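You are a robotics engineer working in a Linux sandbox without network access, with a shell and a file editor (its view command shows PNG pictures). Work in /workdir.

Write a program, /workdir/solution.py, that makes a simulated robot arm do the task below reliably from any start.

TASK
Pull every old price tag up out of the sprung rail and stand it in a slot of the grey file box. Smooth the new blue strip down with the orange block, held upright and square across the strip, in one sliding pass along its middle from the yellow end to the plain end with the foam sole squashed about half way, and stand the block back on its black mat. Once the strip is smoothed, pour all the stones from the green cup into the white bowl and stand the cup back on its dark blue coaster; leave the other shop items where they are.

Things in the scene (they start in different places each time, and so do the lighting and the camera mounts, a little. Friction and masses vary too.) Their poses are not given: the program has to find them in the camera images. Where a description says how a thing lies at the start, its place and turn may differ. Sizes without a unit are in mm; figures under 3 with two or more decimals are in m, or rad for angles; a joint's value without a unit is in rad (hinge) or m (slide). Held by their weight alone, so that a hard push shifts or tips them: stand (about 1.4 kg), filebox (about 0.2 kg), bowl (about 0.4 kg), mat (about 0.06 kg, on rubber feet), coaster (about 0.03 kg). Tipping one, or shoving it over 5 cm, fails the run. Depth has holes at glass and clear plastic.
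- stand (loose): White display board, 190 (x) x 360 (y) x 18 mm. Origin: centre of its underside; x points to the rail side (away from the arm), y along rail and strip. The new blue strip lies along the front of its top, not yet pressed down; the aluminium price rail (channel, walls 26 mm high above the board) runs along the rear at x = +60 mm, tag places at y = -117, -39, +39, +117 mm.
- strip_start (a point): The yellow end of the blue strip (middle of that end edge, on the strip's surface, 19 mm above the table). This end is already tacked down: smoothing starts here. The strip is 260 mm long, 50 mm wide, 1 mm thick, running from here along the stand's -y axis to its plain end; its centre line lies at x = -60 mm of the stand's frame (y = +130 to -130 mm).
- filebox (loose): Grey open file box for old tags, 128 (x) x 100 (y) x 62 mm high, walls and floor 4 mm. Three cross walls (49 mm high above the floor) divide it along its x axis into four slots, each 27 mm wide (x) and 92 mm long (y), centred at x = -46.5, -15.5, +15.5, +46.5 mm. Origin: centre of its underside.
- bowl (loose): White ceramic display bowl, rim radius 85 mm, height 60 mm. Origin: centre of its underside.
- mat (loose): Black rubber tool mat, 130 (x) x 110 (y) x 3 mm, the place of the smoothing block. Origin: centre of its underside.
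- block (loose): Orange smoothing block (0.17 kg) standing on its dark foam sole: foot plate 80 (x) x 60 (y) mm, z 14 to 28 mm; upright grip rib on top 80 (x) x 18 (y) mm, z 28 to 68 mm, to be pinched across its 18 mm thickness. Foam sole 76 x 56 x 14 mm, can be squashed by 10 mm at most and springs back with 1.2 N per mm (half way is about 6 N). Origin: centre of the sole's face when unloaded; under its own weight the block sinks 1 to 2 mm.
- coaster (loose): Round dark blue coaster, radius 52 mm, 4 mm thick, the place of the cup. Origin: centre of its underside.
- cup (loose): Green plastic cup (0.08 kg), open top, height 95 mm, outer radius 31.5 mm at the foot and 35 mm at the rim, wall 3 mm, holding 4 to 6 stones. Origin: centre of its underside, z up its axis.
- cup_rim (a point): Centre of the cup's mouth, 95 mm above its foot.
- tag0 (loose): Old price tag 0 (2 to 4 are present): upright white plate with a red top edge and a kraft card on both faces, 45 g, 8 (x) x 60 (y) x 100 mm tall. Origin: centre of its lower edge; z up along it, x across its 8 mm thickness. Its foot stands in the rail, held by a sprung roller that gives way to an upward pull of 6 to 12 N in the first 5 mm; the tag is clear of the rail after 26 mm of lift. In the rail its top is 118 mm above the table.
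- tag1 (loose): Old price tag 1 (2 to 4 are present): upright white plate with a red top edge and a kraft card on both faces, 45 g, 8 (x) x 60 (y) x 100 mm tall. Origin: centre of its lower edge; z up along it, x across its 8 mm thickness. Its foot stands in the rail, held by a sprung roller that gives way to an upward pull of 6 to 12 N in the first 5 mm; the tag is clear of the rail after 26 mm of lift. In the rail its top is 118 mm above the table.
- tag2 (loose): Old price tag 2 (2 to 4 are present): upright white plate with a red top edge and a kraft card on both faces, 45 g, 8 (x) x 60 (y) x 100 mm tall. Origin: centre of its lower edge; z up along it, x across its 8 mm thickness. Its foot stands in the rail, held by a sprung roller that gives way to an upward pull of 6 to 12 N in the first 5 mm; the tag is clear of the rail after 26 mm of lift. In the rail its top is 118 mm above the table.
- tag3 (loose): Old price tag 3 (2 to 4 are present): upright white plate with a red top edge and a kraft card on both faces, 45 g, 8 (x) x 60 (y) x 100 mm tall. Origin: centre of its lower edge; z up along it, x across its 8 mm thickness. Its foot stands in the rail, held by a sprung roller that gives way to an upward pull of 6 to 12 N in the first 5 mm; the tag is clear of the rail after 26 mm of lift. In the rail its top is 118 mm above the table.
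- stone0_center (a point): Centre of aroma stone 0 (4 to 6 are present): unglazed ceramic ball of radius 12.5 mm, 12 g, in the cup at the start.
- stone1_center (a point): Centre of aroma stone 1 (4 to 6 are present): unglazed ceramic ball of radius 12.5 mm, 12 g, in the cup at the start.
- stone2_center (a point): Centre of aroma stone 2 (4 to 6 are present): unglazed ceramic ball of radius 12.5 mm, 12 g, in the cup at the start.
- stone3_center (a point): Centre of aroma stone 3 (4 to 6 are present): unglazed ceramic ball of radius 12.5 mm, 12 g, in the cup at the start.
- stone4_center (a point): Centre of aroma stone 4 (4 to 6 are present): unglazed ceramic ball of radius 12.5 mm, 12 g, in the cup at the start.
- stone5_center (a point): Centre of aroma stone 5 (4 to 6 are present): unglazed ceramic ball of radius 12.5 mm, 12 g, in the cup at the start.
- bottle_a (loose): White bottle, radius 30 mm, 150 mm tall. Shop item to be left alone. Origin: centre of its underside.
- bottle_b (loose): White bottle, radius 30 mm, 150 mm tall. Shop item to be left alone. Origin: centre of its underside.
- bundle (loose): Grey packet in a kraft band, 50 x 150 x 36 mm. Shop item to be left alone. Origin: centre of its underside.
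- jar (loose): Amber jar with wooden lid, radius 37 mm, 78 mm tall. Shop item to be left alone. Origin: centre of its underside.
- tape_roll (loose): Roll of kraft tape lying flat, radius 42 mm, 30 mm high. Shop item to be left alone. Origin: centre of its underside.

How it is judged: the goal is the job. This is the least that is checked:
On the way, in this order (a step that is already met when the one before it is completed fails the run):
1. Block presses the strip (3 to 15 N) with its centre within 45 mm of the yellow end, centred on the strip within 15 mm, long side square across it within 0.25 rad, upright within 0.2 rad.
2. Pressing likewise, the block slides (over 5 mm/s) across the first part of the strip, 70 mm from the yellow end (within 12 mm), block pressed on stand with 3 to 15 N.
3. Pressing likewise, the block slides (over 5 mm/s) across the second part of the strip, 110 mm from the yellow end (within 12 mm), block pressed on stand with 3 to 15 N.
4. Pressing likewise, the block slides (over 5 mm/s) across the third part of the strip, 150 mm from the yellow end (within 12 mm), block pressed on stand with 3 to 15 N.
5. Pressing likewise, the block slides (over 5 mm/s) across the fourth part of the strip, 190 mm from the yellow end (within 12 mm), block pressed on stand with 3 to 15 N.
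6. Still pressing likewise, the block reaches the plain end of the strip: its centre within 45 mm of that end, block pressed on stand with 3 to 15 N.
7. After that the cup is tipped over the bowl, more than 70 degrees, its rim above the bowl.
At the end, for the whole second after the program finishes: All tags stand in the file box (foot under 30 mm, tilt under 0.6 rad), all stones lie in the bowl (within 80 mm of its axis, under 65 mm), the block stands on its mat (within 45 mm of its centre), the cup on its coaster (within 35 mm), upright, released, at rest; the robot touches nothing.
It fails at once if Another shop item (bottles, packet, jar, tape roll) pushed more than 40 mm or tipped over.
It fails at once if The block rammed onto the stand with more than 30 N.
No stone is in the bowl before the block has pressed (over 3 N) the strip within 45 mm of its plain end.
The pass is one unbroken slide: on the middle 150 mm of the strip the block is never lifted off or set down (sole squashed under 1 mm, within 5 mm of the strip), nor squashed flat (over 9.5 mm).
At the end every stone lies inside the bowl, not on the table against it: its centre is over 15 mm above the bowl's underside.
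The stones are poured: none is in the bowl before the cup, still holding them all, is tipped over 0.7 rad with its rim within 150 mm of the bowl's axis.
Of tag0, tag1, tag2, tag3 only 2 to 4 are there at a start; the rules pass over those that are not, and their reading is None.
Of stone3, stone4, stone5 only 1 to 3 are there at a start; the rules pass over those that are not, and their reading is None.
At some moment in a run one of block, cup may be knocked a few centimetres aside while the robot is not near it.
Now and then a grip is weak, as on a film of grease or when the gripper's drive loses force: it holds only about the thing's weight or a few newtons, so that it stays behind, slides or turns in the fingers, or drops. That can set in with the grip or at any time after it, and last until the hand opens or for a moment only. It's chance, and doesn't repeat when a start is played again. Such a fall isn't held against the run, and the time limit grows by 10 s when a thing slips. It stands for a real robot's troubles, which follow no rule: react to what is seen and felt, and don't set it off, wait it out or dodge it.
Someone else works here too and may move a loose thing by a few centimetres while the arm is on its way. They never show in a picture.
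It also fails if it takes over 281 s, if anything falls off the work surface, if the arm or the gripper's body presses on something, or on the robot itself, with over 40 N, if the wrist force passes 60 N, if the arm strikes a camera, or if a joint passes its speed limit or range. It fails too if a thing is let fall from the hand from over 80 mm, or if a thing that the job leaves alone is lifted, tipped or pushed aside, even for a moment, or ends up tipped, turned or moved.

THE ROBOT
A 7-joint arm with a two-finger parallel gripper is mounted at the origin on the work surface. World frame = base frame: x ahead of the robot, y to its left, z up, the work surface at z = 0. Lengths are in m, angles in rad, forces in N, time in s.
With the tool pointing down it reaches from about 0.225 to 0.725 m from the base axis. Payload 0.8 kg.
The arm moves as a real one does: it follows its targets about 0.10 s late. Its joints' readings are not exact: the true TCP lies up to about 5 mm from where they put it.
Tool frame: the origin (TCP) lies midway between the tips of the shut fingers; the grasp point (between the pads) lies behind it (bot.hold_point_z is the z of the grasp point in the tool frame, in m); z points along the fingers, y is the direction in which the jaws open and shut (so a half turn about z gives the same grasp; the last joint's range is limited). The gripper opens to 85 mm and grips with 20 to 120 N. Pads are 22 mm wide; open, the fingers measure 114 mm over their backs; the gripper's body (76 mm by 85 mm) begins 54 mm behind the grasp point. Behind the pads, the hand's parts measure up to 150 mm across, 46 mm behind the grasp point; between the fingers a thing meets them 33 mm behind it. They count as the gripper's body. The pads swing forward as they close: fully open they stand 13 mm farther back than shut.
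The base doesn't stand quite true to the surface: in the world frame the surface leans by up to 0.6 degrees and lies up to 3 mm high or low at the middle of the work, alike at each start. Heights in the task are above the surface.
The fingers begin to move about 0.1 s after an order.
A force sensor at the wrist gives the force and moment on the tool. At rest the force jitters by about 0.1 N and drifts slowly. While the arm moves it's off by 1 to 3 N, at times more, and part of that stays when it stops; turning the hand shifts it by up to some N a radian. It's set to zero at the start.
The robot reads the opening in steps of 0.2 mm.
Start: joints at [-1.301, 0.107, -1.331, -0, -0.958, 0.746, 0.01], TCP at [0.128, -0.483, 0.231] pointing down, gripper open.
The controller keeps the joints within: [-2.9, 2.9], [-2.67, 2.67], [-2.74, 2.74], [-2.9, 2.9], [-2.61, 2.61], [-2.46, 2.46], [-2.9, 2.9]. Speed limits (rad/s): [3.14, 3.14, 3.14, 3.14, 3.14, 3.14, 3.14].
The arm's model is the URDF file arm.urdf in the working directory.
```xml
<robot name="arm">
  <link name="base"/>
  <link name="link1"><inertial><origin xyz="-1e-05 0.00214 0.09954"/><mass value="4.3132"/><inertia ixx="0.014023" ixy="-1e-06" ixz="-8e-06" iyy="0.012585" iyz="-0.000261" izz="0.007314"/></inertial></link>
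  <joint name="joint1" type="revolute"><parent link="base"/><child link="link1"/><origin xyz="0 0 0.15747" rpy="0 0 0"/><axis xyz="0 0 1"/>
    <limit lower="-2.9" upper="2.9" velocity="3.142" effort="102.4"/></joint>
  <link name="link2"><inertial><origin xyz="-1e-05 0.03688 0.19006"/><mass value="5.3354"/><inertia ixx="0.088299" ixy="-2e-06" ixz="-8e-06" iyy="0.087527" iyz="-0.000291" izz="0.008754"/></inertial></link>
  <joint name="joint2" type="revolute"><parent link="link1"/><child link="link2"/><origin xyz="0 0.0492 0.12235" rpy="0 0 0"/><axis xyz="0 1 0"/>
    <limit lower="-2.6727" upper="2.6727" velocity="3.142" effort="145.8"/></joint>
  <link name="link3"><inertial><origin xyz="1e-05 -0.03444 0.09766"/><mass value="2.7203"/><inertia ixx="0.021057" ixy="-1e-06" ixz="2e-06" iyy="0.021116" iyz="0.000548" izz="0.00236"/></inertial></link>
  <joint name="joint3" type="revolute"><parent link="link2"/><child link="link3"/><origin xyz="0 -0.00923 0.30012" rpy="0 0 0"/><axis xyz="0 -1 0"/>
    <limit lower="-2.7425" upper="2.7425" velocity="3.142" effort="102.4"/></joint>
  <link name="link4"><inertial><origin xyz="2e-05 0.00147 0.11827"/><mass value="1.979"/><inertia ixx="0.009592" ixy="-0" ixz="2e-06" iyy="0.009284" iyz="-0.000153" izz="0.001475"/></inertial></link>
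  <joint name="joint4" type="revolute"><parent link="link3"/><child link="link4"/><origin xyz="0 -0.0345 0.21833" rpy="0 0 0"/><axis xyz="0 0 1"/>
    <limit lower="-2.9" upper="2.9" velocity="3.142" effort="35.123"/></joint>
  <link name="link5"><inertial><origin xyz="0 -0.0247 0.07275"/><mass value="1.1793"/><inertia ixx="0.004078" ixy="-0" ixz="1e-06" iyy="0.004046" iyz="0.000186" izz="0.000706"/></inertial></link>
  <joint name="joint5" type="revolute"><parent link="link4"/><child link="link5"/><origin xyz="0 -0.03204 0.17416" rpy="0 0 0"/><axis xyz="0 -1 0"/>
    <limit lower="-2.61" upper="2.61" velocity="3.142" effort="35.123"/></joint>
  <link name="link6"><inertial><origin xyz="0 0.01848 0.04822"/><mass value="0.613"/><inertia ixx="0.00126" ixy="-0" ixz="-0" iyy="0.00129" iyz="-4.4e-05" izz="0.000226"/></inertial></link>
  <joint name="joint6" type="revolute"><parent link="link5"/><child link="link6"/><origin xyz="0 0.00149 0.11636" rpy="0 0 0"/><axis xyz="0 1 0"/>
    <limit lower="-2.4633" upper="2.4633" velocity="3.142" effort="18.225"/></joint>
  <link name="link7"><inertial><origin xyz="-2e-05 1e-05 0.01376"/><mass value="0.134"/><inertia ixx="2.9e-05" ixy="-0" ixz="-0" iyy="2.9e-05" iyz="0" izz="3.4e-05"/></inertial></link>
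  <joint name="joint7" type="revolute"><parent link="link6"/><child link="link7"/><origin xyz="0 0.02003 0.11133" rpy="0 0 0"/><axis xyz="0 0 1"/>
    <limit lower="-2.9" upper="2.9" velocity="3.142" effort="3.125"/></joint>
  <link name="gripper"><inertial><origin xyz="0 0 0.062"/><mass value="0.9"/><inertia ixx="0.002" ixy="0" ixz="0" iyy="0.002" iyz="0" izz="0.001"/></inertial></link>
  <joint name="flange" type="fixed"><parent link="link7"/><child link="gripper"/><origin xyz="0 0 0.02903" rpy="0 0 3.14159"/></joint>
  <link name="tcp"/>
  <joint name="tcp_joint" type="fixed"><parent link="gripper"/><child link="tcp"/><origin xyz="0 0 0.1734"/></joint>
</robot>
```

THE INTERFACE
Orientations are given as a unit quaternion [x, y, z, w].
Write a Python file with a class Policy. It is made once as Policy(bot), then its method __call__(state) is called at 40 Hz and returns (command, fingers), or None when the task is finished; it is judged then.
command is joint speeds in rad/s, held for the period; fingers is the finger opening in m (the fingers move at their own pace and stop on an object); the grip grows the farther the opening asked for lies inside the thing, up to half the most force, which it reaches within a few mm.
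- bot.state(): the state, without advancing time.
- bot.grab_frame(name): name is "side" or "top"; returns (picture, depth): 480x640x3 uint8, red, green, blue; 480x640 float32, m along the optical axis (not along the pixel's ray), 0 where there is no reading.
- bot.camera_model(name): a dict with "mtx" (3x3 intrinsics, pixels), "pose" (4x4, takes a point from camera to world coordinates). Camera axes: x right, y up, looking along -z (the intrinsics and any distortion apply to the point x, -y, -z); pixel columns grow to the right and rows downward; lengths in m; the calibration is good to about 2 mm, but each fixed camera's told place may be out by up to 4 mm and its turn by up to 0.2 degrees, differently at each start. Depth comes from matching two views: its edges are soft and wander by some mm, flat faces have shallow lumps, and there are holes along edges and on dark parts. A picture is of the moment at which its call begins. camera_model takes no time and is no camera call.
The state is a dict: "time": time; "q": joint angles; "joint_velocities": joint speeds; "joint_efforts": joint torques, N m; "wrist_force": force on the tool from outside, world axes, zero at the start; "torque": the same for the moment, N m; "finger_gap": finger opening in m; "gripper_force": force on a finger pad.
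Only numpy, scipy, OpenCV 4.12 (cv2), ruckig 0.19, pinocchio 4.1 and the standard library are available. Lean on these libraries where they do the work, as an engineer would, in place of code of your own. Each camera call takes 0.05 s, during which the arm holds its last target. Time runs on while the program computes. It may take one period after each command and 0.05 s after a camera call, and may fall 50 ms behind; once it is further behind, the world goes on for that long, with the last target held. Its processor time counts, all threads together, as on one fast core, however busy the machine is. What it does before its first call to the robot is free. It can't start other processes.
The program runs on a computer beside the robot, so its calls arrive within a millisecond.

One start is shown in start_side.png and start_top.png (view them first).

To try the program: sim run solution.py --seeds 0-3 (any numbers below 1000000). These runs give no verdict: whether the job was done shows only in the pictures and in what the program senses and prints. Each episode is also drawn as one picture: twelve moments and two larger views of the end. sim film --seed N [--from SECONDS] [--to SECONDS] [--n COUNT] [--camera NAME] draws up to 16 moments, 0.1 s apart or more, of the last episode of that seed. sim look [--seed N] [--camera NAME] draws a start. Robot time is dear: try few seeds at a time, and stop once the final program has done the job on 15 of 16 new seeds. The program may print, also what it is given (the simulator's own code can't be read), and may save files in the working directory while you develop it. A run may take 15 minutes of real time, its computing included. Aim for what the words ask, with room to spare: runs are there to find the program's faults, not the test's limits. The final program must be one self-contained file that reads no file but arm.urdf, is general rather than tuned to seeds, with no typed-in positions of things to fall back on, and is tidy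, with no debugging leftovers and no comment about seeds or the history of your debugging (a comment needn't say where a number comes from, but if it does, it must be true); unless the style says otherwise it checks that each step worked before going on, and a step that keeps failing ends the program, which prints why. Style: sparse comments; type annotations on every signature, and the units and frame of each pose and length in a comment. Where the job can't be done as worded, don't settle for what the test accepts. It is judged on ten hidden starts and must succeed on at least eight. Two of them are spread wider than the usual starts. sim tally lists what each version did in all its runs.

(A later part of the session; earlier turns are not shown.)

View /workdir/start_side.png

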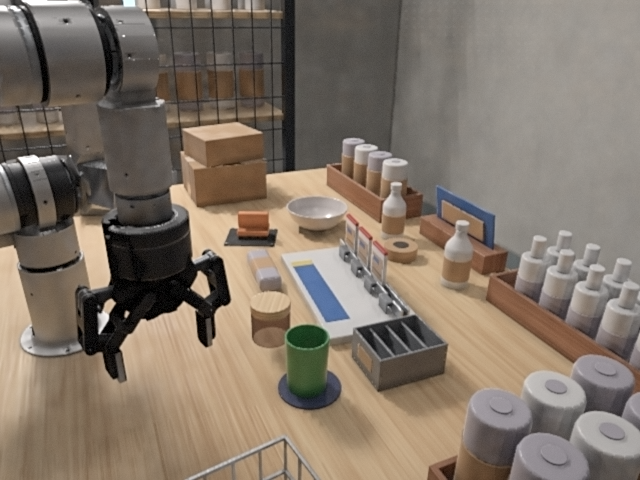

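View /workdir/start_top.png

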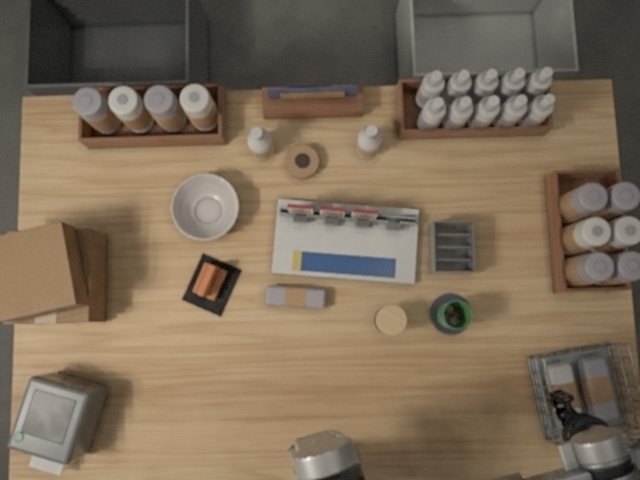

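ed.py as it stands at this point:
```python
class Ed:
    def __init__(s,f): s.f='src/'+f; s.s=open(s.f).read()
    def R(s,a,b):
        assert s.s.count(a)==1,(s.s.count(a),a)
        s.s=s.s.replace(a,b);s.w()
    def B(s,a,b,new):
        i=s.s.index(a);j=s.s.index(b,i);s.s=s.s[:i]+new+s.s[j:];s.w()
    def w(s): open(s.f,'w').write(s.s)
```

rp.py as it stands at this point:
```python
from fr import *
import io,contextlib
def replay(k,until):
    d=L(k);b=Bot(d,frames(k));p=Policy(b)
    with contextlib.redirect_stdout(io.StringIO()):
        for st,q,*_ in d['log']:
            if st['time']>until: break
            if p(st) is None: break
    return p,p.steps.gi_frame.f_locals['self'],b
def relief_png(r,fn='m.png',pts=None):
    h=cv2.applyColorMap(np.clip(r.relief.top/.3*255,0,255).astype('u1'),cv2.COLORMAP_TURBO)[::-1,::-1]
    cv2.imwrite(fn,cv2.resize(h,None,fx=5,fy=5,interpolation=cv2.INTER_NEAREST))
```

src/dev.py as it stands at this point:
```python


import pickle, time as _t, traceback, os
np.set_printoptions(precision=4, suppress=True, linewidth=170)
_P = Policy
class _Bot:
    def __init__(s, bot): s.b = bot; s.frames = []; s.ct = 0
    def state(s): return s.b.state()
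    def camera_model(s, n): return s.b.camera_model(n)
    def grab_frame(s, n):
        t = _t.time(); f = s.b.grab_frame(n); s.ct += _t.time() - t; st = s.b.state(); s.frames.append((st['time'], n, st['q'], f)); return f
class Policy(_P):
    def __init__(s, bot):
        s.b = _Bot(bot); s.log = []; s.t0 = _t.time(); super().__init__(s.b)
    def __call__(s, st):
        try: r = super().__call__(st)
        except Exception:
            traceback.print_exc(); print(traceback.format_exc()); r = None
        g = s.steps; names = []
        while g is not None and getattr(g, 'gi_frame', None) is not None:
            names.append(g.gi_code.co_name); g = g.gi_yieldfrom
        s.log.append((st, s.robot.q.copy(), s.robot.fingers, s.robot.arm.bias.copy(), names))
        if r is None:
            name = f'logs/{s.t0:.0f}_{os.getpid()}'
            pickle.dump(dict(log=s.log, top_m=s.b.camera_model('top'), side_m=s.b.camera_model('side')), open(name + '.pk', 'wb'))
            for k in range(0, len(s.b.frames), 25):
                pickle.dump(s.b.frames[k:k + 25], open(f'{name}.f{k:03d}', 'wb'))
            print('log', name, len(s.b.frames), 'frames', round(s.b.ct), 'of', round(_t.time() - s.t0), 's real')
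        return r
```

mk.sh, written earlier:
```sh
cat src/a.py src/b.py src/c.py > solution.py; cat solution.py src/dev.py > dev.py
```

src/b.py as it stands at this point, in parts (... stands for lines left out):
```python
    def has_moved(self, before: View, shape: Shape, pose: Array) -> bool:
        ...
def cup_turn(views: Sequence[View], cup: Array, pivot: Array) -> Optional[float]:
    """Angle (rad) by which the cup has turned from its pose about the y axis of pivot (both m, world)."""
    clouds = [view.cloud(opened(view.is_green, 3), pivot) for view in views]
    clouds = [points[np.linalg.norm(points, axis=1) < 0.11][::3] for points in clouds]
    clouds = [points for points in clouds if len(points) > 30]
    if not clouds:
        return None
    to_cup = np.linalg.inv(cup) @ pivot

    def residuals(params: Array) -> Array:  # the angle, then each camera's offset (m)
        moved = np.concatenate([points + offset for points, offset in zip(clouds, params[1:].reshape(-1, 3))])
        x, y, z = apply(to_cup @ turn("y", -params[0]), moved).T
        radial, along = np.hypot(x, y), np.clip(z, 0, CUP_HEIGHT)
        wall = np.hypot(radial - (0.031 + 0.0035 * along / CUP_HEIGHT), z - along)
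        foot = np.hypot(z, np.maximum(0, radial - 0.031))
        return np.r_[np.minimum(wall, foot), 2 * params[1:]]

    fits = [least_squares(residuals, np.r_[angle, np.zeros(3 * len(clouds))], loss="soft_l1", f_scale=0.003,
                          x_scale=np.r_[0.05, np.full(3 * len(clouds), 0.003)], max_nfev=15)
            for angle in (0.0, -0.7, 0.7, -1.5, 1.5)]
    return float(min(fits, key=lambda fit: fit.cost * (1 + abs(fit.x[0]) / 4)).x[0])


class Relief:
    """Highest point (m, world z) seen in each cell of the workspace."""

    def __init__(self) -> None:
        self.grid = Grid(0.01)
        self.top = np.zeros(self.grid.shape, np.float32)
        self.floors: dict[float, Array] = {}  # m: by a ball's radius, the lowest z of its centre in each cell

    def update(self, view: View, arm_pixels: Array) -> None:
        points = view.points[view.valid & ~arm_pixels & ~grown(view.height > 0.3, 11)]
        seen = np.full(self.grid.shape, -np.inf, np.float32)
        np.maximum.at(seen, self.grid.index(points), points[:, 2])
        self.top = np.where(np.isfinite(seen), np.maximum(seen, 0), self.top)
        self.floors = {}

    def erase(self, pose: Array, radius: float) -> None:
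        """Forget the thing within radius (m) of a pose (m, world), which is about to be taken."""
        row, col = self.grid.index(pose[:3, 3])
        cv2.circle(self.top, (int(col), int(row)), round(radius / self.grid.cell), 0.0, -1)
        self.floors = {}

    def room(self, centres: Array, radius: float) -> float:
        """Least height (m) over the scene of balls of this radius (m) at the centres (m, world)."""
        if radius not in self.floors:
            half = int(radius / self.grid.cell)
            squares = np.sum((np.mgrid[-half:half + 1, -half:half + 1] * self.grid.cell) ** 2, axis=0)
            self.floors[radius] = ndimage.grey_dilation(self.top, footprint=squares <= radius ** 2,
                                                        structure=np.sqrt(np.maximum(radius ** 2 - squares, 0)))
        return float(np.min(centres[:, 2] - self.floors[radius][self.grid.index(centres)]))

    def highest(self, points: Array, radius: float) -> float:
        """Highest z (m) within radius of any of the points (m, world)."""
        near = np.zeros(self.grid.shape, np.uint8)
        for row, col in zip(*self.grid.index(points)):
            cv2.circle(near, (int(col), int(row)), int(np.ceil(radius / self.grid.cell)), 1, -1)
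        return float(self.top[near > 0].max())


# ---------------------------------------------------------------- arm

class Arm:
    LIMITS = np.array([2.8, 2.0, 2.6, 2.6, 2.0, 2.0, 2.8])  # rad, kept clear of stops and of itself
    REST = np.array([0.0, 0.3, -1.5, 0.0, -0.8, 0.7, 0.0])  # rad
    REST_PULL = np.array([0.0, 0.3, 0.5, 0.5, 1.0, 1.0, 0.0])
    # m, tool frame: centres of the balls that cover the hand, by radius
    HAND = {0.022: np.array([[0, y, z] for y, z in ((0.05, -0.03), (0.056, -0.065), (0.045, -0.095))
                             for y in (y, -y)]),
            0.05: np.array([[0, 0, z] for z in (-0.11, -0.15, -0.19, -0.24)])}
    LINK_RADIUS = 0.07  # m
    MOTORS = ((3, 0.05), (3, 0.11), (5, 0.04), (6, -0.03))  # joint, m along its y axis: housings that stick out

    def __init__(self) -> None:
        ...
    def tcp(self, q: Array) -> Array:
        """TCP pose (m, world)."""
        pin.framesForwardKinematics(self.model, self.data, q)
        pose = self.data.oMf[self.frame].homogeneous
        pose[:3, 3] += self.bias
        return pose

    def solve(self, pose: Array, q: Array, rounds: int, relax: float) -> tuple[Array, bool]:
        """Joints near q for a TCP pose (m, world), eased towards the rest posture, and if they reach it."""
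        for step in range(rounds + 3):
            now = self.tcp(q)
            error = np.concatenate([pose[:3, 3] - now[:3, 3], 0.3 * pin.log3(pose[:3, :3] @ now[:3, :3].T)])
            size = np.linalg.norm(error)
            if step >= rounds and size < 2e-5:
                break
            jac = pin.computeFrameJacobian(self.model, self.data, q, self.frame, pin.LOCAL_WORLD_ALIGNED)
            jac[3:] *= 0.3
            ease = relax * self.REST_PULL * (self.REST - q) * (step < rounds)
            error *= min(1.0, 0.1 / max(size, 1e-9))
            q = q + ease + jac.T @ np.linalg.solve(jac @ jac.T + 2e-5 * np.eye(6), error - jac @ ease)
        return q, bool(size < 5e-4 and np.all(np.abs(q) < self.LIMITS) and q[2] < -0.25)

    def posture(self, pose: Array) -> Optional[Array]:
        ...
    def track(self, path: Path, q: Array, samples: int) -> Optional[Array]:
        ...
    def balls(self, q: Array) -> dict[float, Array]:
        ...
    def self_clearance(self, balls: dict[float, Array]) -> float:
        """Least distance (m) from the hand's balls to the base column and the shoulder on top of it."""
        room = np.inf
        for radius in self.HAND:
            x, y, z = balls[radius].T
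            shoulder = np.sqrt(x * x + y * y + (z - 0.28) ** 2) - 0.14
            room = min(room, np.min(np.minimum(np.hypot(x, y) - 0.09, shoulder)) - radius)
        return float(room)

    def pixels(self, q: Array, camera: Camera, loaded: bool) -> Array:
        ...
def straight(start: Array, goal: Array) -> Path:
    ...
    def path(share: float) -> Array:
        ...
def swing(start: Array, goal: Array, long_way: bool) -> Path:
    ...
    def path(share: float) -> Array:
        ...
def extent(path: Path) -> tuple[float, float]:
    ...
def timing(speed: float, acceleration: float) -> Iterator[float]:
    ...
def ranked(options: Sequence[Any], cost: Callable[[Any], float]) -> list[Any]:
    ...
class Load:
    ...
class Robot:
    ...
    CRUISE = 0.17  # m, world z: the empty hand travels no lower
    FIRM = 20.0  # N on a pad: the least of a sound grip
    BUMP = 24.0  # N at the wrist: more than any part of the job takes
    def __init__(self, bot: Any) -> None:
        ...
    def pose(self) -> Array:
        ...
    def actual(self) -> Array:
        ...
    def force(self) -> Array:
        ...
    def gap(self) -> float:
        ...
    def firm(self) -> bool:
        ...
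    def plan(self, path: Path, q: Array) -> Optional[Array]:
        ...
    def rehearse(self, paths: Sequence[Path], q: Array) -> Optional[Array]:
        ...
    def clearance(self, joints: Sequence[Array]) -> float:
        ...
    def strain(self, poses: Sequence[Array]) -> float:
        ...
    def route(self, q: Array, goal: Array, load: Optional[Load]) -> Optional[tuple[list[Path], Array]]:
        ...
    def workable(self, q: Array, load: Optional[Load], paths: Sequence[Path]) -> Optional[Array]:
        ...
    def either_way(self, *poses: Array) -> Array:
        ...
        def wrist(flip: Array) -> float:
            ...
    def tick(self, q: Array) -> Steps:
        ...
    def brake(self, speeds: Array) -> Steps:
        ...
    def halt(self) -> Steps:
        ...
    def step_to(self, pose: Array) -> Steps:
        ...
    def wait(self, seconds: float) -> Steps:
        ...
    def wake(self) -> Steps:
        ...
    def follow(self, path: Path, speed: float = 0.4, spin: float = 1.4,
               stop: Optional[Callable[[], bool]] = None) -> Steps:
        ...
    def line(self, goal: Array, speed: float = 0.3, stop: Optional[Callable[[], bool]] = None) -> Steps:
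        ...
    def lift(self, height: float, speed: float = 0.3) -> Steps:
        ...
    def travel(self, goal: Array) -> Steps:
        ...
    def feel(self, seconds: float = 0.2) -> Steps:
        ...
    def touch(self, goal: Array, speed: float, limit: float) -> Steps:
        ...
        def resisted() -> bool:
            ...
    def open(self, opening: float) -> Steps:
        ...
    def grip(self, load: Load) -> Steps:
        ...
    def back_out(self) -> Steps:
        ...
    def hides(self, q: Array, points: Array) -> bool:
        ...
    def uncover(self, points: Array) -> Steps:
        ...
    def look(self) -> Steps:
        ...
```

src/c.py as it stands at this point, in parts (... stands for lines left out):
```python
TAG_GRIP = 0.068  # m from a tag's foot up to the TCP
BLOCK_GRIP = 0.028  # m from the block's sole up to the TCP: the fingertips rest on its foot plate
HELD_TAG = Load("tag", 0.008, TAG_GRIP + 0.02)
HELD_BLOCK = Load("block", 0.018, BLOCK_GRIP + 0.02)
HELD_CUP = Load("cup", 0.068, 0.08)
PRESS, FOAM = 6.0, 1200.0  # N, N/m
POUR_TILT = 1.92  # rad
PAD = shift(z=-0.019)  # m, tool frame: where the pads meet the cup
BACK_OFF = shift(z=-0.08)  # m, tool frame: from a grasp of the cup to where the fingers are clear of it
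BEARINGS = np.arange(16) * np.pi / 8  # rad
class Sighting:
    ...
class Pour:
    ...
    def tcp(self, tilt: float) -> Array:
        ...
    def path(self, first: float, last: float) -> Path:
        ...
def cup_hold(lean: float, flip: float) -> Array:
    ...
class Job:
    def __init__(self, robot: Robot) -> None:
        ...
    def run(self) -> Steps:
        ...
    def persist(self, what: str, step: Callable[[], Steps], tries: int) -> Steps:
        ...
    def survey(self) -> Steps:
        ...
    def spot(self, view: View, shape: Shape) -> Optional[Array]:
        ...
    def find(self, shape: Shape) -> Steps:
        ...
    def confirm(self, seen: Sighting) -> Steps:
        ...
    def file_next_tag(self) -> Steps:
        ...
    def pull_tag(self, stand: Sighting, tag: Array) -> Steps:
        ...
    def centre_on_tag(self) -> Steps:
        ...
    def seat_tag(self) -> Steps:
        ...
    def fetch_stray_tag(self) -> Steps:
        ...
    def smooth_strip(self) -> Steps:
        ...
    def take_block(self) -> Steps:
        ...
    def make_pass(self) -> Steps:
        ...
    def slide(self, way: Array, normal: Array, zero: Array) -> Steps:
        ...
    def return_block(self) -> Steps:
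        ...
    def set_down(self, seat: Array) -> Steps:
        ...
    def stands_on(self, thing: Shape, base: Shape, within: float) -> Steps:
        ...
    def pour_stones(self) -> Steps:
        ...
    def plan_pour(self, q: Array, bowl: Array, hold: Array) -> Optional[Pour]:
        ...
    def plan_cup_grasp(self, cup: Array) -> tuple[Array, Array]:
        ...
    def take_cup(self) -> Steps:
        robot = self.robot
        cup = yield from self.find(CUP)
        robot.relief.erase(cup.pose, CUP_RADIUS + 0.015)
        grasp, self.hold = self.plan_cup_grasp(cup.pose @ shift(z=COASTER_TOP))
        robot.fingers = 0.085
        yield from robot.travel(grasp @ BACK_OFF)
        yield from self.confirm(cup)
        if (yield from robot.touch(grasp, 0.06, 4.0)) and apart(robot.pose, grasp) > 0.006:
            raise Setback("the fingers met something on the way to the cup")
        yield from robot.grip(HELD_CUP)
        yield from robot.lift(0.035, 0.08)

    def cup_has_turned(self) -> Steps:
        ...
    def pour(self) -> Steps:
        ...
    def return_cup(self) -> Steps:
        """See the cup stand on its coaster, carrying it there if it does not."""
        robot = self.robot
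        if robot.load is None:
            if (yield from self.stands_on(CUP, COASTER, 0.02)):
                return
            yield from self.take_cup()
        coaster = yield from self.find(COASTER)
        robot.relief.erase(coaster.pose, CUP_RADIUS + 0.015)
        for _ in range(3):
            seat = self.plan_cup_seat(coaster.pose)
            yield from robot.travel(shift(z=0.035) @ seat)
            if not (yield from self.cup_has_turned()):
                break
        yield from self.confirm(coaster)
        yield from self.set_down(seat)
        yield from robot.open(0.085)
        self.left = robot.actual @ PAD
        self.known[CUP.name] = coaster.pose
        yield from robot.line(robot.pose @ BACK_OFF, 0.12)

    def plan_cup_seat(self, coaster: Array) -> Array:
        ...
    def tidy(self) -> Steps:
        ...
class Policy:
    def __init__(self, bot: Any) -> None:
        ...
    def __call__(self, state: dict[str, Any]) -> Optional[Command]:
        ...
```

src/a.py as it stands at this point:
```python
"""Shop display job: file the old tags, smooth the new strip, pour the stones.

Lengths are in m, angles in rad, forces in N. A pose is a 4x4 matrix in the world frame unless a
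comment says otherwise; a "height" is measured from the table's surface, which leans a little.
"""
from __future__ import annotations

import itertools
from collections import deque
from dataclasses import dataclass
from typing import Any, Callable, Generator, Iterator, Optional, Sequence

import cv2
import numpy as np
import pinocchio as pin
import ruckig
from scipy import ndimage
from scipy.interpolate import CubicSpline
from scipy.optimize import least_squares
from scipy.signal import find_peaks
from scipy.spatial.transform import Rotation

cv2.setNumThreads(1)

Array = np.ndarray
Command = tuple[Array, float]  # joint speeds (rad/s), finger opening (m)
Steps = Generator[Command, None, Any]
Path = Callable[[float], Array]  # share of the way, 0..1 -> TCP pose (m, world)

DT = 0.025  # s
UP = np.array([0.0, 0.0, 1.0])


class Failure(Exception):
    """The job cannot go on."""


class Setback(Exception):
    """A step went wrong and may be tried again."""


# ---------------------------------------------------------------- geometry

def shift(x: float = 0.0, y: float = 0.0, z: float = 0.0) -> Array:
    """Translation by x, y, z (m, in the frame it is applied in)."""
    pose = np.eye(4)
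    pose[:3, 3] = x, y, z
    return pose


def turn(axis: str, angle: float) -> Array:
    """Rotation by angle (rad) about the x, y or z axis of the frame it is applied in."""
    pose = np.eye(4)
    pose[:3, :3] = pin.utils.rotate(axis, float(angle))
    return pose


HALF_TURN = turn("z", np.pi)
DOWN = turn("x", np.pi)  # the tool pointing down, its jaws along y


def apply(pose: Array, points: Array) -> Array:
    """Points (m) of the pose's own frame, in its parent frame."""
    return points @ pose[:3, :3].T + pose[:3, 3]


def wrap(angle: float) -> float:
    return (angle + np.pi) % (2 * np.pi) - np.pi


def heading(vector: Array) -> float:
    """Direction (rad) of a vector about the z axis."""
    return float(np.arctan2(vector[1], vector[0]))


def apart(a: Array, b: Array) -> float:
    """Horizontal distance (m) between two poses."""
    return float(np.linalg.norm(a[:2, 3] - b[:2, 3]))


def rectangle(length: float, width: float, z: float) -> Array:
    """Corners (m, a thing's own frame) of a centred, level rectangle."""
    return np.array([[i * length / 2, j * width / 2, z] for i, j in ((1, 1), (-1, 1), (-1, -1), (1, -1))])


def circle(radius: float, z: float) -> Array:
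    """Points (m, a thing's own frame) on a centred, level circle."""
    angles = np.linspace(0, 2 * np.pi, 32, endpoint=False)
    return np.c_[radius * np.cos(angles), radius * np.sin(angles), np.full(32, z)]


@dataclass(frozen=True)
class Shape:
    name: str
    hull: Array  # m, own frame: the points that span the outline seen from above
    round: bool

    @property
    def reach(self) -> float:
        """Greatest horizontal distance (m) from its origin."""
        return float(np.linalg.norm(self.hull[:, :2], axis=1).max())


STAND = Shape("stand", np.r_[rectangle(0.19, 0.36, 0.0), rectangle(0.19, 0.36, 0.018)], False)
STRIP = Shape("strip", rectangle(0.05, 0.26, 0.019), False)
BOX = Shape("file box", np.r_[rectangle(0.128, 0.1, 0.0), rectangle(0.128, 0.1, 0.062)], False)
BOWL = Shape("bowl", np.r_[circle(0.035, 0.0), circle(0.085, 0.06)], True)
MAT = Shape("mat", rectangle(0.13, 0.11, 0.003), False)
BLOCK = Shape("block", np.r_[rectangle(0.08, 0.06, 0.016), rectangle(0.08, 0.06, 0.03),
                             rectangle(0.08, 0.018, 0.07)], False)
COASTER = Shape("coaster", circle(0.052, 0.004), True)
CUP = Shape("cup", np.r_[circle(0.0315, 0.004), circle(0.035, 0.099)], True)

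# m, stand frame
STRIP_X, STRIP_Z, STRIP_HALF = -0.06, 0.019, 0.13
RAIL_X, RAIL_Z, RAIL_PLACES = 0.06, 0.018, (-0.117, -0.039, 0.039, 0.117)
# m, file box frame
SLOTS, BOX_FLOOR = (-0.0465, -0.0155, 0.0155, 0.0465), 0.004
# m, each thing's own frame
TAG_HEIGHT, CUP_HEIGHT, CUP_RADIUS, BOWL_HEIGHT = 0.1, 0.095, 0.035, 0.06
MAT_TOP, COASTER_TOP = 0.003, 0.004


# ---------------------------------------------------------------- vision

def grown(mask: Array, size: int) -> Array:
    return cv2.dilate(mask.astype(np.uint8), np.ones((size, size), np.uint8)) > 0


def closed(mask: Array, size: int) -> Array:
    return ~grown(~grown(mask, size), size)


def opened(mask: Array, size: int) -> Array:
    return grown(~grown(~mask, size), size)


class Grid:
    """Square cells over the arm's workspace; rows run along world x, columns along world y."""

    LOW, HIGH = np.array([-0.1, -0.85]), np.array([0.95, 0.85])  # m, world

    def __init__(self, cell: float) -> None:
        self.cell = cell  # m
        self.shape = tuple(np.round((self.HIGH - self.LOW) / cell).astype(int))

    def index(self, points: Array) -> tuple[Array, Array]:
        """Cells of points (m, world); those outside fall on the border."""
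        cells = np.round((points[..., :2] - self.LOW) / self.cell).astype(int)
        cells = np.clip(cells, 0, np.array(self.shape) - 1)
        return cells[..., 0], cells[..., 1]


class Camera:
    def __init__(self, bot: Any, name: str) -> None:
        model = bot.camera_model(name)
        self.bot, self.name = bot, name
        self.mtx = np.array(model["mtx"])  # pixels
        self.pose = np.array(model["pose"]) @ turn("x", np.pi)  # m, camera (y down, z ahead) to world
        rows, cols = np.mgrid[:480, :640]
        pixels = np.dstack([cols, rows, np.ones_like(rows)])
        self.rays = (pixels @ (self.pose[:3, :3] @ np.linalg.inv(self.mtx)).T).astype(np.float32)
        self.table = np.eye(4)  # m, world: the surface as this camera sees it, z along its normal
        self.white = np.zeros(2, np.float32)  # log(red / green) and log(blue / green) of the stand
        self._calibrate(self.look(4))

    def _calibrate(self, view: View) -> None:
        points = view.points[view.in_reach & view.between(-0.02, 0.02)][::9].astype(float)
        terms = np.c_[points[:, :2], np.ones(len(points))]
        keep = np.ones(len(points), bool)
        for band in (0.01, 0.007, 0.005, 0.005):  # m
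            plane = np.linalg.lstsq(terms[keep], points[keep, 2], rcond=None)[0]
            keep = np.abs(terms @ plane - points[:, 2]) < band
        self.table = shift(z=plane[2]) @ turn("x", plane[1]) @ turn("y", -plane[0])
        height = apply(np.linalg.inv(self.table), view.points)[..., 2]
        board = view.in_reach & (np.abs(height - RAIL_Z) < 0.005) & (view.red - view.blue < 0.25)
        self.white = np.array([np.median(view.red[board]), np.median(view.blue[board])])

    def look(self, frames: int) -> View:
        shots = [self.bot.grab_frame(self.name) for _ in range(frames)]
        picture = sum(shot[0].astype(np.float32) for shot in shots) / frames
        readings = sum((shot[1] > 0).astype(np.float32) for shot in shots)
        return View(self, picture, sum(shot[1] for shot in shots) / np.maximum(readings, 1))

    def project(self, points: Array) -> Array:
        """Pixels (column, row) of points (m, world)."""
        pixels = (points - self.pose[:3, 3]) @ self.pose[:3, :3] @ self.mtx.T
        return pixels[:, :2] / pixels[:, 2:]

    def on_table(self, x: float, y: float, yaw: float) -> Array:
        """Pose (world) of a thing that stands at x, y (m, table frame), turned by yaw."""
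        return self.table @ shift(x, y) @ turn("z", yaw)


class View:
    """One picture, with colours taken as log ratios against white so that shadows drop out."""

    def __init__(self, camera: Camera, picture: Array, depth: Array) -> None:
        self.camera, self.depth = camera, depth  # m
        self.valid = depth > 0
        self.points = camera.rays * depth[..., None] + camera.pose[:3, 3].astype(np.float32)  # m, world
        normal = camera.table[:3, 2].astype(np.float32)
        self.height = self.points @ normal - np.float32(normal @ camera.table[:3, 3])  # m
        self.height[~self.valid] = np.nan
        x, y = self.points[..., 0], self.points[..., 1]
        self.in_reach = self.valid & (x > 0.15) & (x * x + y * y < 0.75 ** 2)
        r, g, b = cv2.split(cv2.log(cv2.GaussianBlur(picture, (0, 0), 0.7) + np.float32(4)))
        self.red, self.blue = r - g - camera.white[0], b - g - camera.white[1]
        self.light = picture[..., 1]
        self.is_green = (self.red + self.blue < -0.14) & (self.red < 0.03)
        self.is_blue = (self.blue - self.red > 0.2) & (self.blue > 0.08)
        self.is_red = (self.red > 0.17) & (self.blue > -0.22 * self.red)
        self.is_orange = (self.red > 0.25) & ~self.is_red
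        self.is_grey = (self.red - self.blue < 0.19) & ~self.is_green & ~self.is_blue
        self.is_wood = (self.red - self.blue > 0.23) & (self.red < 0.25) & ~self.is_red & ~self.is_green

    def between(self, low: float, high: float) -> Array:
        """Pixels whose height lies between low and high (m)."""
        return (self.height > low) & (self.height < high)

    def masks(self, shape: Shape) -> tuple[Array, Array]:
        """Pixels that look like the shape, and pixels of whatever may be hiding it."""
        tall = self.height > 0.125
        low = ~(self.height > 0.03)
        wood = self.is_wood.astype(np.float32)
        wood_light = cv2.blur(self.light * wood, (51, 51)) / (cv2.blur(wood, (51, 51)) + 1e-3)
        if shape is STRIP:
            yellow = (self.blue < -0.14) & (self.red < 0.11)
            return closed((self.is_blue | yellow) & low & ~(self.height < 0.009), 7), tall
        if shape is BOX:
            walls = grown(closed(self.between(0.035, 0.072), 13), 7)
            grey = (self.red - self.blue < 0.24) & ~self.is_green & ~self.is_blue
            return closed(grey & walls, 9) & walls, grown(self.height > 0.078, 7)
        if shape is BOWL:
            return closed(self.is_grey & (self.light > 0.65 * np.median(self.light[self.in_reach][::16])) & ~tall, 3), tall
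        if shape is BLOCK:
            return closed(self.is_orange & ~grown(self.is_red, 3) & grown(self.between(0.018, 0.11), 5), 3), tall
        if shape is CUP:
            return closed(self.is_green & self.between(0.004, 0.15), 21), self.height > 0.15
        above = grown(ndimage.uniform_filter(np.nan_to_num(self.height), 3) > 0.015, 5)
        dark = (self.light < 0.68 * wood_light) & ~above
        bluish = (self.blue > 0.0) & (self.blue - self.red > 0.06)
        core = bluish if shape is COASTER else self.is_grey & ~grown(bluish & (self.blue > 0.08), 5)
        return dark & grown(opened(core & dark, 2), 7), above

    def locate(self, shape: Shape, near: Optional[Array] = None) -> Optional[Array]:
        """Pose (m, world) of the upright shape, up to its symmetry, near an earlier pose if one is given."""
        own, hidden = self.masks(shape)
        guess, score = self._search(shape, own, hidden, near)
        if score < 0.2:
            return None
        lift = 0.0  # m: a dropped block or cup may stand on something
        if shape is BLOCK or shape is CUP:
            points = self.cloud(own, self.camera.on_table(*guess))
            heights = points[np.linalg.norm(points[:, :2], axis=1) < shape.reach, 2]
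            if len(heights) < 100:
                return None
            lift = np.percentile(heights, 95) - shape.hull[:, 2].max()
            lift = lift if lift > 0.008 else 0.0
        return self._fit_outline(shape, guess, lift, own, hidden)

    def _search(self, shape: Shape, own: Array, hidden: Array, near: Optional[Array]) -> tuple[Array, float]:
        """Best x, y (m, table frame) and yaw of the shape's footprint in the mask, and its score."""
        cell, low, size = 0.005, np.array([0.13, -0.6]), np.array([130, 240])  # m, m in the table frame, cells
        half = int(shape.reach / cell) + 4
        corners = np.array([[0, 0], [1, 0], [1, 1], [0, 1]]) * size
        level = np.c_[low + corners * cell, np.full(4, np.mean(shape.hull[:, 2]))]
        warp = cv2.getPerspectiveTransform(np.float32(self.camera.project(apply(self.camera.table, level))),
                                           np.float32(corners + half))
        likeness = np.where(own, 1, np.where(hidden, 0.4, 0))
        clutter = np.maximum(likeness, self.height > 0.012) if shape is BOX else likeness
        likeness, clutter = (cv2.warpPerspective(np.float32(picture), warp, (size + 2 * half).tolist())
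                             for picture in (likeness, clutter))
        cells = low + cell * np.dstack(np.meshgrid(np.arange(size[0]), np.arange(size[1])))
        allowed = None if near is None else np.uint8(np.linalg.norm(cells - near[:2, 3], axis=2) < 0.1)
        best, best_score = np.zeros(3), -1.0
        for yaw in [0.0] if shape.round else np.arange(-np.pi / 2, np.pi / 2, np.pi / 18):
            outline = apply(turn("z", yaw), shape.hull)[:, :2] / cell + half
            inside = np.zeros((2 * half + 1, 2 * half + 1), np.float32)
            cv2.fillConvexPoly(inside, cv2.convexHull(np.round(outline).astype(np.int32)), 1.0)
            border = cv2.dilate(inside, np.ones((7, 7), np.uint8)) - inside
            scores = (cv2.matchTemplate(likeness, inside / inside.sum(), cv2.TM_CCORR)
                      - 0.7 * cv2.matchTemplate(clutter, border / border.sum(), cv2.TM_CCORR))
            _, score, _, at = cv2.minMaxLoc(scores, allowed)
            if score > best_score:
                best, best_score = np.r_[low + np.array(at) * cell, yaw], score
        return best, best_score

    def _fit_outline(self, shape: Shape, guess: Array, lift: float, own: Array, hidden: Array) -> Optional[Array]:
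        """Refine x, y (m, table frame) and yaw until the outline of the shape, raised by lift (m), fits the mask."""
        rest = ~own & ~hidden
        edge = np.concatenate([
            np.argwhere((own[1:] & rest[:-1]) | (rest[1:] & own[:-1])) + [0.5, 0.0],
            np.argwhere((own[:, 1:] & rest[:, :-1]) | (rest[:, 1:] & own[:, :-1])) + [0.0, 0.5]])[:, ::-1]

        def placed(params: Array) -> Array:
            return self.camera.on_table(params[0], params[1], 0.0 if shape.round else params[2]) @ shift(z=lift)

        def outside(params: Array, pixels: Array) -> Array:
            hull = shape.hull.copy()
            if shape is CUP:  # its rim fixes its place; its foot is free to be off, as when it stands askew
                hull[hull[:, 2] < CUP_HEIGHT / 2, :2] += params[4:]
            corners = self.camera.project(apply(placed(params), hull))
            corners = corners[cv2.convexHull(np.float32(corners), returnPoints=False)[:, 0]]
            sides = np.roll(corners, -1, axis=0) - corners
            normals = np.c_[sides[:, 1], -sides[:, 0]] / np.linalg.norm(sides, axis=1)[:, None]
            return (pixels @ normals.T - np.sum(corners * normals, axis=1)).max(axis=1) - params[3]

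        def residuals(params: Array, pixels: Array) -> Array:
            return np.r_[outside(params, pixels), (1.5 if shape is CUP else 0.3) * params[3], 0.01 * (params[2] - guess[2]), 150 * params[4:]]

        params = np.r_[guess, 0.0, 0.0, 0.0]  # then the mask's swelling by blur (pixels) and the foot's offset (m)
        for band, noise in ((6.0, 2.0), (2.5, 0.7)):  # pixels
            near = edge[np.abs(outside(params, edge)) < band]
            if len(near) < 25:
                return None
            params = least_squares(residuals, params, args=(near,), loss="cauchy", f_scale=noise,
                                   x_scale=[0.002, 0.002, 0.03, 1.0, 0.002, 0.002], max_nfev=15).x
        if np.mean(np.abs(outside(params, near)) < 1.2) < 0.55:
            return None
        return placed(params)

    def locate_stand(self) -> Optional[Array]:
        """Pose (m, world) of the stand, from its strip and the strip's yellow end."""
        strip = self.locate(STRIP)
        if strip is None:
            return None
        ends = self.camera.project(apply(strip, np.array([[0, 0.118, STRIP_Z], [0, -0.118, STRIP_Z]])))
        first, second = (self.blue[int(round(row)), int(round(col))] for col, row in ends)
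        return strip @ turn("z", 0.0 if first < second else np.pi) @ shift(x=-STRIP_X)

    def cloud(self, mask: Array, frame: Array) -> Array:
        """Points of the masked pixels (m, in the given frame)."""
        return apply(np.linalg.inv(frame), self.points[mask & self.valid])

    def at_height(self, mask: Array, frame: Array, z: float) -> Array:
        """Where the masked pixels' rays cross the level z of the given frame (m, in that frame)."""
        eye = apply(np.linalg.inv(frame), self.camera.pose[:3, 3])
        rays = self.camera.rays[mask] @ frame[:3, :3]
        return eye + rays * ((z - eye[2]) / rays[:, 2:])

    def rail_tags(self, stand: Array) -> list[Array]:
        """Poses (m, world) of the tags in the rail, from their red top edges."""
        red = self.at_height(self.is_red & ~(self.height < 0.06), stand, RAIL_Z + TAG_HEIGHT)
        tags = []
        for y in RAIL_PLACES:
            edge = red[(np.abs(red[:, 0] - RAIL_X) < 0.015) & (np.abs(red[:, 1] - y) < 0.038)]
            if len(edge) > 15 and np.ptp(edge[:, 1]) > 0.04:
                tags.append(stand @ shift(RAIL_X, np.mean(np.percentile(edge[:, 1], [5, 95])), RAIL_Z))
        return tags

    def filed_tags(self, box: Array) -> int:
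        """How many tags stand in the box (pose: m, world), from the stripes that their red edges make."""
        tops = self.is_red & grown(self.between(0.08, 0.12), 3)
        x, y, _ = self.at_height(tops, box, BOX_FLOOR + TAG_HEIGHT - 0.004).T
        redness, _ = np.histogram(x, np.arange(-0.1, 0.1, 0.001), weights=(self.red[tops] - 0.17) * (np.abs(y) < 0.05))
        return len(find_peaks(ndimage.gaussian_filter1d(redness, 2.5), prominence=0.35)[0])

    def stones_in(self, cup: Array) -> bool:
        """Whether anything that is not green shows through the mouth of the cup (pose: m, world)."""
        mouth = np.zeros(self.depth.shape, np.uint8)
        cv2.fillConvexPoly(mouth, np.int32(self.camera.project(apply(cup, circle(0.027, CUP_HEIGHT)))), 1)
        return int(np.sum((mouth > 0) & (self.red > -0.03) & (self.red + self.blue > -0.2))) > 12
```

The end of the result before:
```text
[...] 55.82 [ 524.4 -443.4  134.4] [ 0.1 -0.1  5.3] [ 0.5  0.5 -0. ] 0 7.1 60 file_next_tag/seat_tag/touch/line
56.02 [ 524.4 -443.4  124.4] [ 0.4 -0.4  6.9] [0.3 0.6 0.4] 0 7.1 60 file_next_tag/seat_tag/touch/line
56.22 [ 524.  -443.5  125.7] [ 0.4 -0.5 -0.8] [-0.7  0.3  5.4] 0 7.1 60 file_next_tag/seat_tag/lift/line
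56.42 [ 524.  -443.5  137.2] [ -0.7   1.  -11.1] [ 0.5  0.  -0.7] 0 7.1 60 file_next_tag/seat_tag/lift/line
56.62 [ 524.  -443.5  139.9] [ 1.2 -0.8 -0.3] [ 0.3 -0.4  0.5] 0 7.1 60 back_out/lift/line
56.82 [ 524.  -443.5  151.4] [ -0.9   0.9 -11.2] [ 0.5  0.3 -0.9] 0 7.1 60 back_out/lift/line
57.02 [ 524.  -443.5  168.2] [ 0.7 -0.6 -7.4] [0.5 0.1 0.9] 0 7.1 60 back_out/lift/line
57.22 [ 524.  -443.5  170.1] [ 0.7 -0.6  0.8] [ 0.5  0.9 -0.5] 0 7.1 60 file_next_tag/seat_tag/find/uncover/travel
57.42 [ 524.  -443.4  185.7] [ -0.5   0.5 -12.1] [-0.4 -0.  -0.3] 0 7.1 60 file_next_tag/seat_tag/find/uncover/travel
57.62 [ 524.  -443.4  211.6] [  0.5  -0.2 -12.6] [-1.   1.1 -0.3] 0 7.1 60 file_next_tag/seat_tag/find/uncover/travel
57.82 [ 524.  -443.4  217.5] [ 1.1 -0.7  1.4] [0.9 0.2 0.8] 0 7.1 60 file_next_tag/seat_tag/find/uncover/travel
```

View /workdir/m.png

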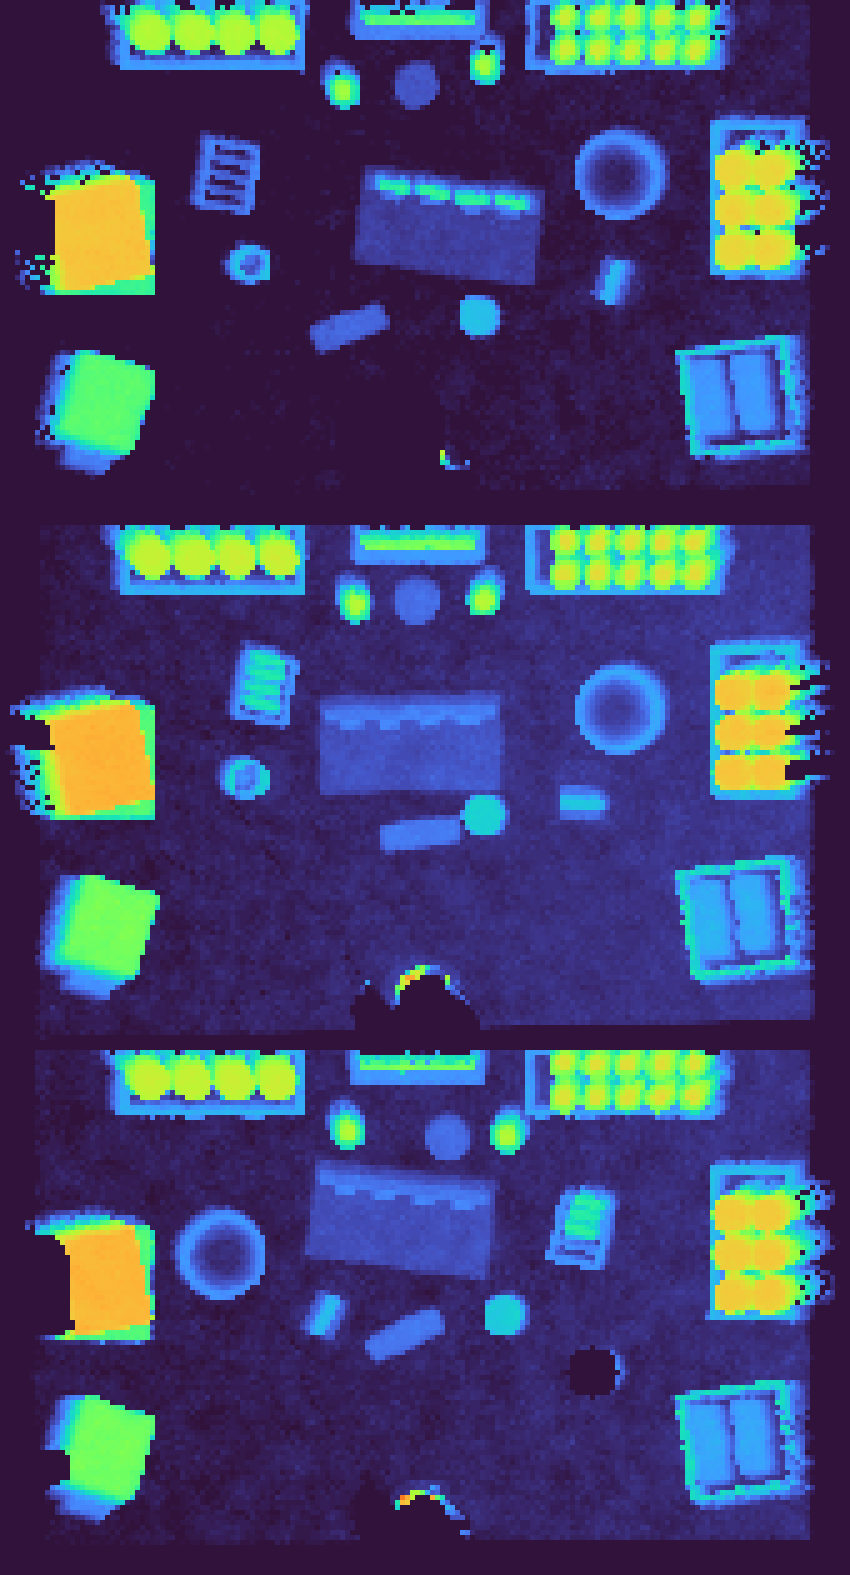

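```bash
cd /workdir; python3 - <<'E'
from ed import Ed
a=Ed('a.py');b=Ed('b.py');c=Ed('c.py')
b.R("""~grown(view.height > 0.3, 11)]
""","""~grown(view.height > 0.3, 11)]
        points = points[np.hypot(points[:, 0], points[:, 1]) > 0.16]  # not the arm's own base
""")
c.s=c.s.replace("CUP_RADIUS + 0.015)","CUP_RADIUS + 0.025)");c.w()
a.R("""        for yaw in [0.0] if shape.round else np.arange(-np.pi / 2, np.pi / 2, np.pi / 18):
""","""        yaws = np.arange(-9, 9) * np.pi / 18
        if shape is BOX and near is not None:
            yaws = heading(near[:, 0]) + yaws[6:13]
        for yaw in [0.0] if shape.round else yaws:
""")
b.R("""    def solve(self""",'''    def within_reach(self, pose: Array) -> Array:
        """The TCP pose (m, world), a downward hand leaning outward just enough where the arm is too short."""
        out = np.hypot(pose[0, 3], pose[1, 3])
        wrist = pose[:3, 3] - self.HAND_LENGTH * pose[:3, 2] - self.SHOULDER * UP
        excess = np.linalg.norm(wrist) - self.STRETCH
        if excess <= 0 or pose[2, 2] > -0.95:
            return pose
        leaning = pose.copy()
        axis = np.cross(pose[:3, 3], UP) / out
        leaning[:3, :3] = pin.exp3(min(0.3, excess / self.HAND_LENGTH) * axis) @ pose[:3, :3]
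        return leaning

    def solve(self''')
b.R("""        for step in range(rounds + 3):
""","""        pose = self.within_reach(pose)
        for step in range(rounds + 3):
""")
b.R("""            ease = relax * self.REST_PULL * (self.REST - q) * (step < rounds)
""","""            pull = self.REST_PULL * (self.REST - q)
            pull[2] -= 2 * max(0.0, q[2] + 0.8)  # straighten the wrist before the elbow
            ease = relax * pull * (step < rounds)
""")
b.R("""    LINK_RADIUS = 0.07  # m
""","""    LINK_RADIUS = 0.07  # m
    SHOULDER, STRETCH, HAND_LENGTH = 0.28, 0.775, 0.314  # m: world z, most from there to the wrist, wrist to TCP
""")
b.R("(z - 0.28) ** 2)","(z - self.SHOULDER) ** 2)")
E
sh mk.sh; python3 - <<'E'
from rp import *
p,j,b=replay('27906',12);r=p.robot
for rad in(.7,.73,.75,.77,.79,.81):
    g=turn('z',.5)@shift(rad,0,.172)@turn('z',1.2)@DOWN
    try: g=r.either_way(g)
    except Setback as e: print(rad,e);continue
    ro=r.route(r.q,g,HELD_TAG)
    if ro is None: print(rad,None);continue
    jj=r.rehearse([straight(r.arm.tcp(ro[1]),shift(z=-.1)@g)],ro[1])
    print(rad,ro[1].round(2),r.arm.tcp(ro[1])[:3,2].round(2),None if jj is None else (jj[-1].round(2),r.arm.tcp(jj[-1])[:3,2].round(2)))
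E
time sim run dev.py --seeds 2-5
```

```text
0.7 [ 0.5   0.77 -0.68 -0.   -0.61  1.08 -1.2 ] [ 0.  0. -1.] (array([ 0.5 ,  0.83, -0.8 , -0.  , -0.63,  0.88, -1.2 ]), array([ 0.,  0., -1.]))
0.73 [ 0.5   0.89 -0.54 -0.   -0.47  1.24 -1.2 ] [ 0.  0. -1.] (array([ 0.5 ,  0.93, -0.67, -0.  , -0.53,  1.02, -1.2 ]), array([ 0.,  0., -1.]))
0.75 [ 0.5   0.98 -0.43 -0.   -0.4   1.33 -1.2 ] [ 0.01  0.   -1.  ] (array([ 0.5 ,  1.01, -0.56, -0.  , -0.45,  1.12, -1.2 ]), array([ 0.,  0., -1.]))
0.77 [ 0.5   0.98 -0.43 -0.   -0.39  1.28 -1.2 ] [ 0.06  0.03 -1.  ] (array([ 0.5 ,  1.1 , -0.44, -0.  , -0.37,  1.22, -1.2 ]), array([ 0.01,  0.  , -1.  ]))
0.79 [ 0.5   0.98 -0.43 -0.   -0.38  1.22 -1.2 ] [ 0.12  0.06 -0.99] (array([ 0.5 ,  1.1 , -0.44, -0.  , -0.36,  1.16, -1.2 ]), array([ 0.06,  0.03, -1.  ]))
0.81 [ 0.5   0.98 -0.44 -0.   -0.37  1.16 -1.2 ] [ 0.17  0.09 -0.98] (array([ 0.5 ,  1.1 , -0.45, -0.  , -0.35,  1.1 , -1.2 ]), array([ 0.12,  0.06, -0.99]))
seed 2: ran (129.18 s, 1.76 s of it while the program computed)
  peaks (forces smoothed over 0.04 s; joint_speed as a share of its limit): {'wrist_N': 6.94, 'joint_speed': 0.54}; upsets: ['cup knocked at 55.0 s', 'bowl was moved 19 mm at 99.6 s']
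  printed:
    seat [ 0.0005 -0.0004 -0.0002] [ 0.0026 -0.0003  0.    ] 0
    seat [ 0.0004 -0.0003  0.0002] [ 0.0027 -0.0003  0.    ] 1
    seat [ 0.0006 -0.0003 -0.0001] [ 0.0026 -0.0003  0.    ] 2
    filed 3 of 3
    block touch [ 0.0002 -0.0002  0.0027]
    press 5.813594888578892 [ 0.0012 -0.0006  0.0055] 73.3833
    pass 5.677580883355365 6.788182589973287 8.356896053329103e-05
    set down [ 0.0002  0.0001 -0.0011]
    block left 0.001822509747284962
    101.0 s, pouring the stones: the bowl has been moved.
    turn -0.036081671846003464
    turn -0.019016321656347347
    turn -0.033572360811146215
    turn 0.021075956583195013
    set down [-0.0002 -0.0001  0.0009]
    cup left -0.0019300786463454477 [ 0.3818 -0.9242] 0.002457703934691967
    Done: the tags are filed, the strip is smoothed and the stones are poured.
    log logs/1799225991_12613 111 frames 57 of 283 s real
seed 3: ran (149.01 s, 1.93 s of it while the program computed)
  peaks (forces smoothed over 0.04 s; joint_speed as a share of its limit): {'wrist_N': 8.07, 'joint_speed': 0.44}; upsets: ['bowl was moved 25 mm at 3.6 s', 'cup knocked at 34.5 s']
  printed:
    seat [0.0007 0.0001 0.001 ] [-0.0001 -0.      0.    ] 0
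    seat [0.0003 0.0003 0.0012] [-0.0015 -0.      0.    ] 1
    seat [0.0006 0.0002 0.0012] [-0.0015 -0.      0.    ] 2
    seat [0.0002 0.0002 0.0015] [-0.0016 -0.      0.    ] 3
    filed 4 of 4
    block touch [ 0.0001 -0.0003  0.0063]
    press 6.4051899585304355 [ 0.0011 -0.0003  0.008 ] 96.525
    pass 4.992561688003756 6.445432704628981 -0.00014258617330994953
    set down [ 0.0002 -0.0001 -0.0041]
    block left 0.0023883401186705782
    turn -0.005992260457002284
    turn 0.0002445584670800312
    turn -0.0898228238979484
    set down [-0.      0.0001  0.0009]
    cup left 0.0028671600555131974 [-0.7064 -0.7078] 0.0033759900306499207
    Done: the tags are filed, the strip is smoothed and the stones are poured.
    log logs/1799225991_12614 117 frames 59 of 329 s real
seed 4: ran (126.05 s, 1.43 s of it while the program computed)
  peaks (forces smoothed over 0.04 s; joint_speed as a share of its limit): {'wrist_N': 7.01, 'joint_speed': 0.32}
  printed:
    seat [0.0007 0.0003 0.0006] [-0.0032  0.0004  0.    ] 0
    seat [0.0006 0.0003 0.0008] [-0.0056  0.0007  0.    ] 1
    seat [0.0006 0.0004 0.0007] [-0.0057  0.0007  0.    ] 2
    seat [0.0003 0.0002 0.0008] [-0.0056  0.0007  0.    ] 3
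    filed 4 of 4
    block touch [ 0.0002  0.0001 -0.0038]
    press 6.144868045384236 [ 0.001  -0.0004 -0.0011] 93.55
    pass 5.591879589823212 6.802120336785467 0.00023887029197950063
    104.5 s, smoothing the strip: the mat has been moved.
    108.5 s, smoothing the strip: the mat has been moved.
    112.5 s, smoothing the strip: the mat has been moved.
    116.5 s, smoothing the strip: the mat has been moved.
    120.5 s, smoothing the strip: the mat has been moved.
    124.4 s, smoothing the strip: the mat has been moved.
    Stopped: smoothing the strip went wrong 6 times running, for the reasons above.
    log logs/1799225991_12618 106 frames 55 of 275 s real
seed 5: ran (109.18 s, 2.51 s of it while the program computed)
  peaks (forces smoothed over 0.04 s; joint_speed as a share of its limit): {'wrist_N': 7.1, 'joint_speed': 0.38}; upsets: ['cup knocked at 57.9 s']
  printed:
    seat [0.0003 0.0002 0.0001] [-0.0025  0.0002 -0.    ] 0
    seat [0.0004 0.0002 0.0002] [-0.0025  0.0002 -0.    ] 1
    filed 2 of 2
    block touch [ 0.0001  0.0002 -0.0036]
    press 6.219871722621683 [ 0.0012 -0.0006 -0.0034] 57.225
    pass 5.962425570357883 6.7770935715509015 7.140581678392232e-05
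    set down [ 0.0004 -0.0002  0.0082]
    block left -0.0004919838004137062
    84.6 s, pouring the stones: the bowl has been moved.
    turn -0.03870822783409885
    89.3 s, pouring the stones: the bowl has been moved.
    turn -0.022618195629081343
    93.9 s, pouring the stones: the bowl has been moved.
    turn -0.04332679532243235
    98.5 s, pouring the stones: the bowl has been moved.
    turn -0.03178034296462504
    103.0 s, pouring the stones: the bowl has been moved.
    turn -0.030061118802812398
    107.6 s, pouring the stones: the bowl has been moved.
    Stopped: pouring the stones went wrong 6 times running, for the reasons above.
    log logs/1799225991_12616 99 frames 53 of 258 s real
seed 2 drawn, picture: /workdir/pics/film_38_2.png
seed 3 drawn, picture: /workdir/pics/film_38_3.png
seed 4 drawn, picture: /workdir/pics/film_38_4.png
seed 5 drawn, picture: /workdir/pics/film_38_5.png
4 run

real	5m38.108s
user	0m0.025s
sys	0m0.013s
```

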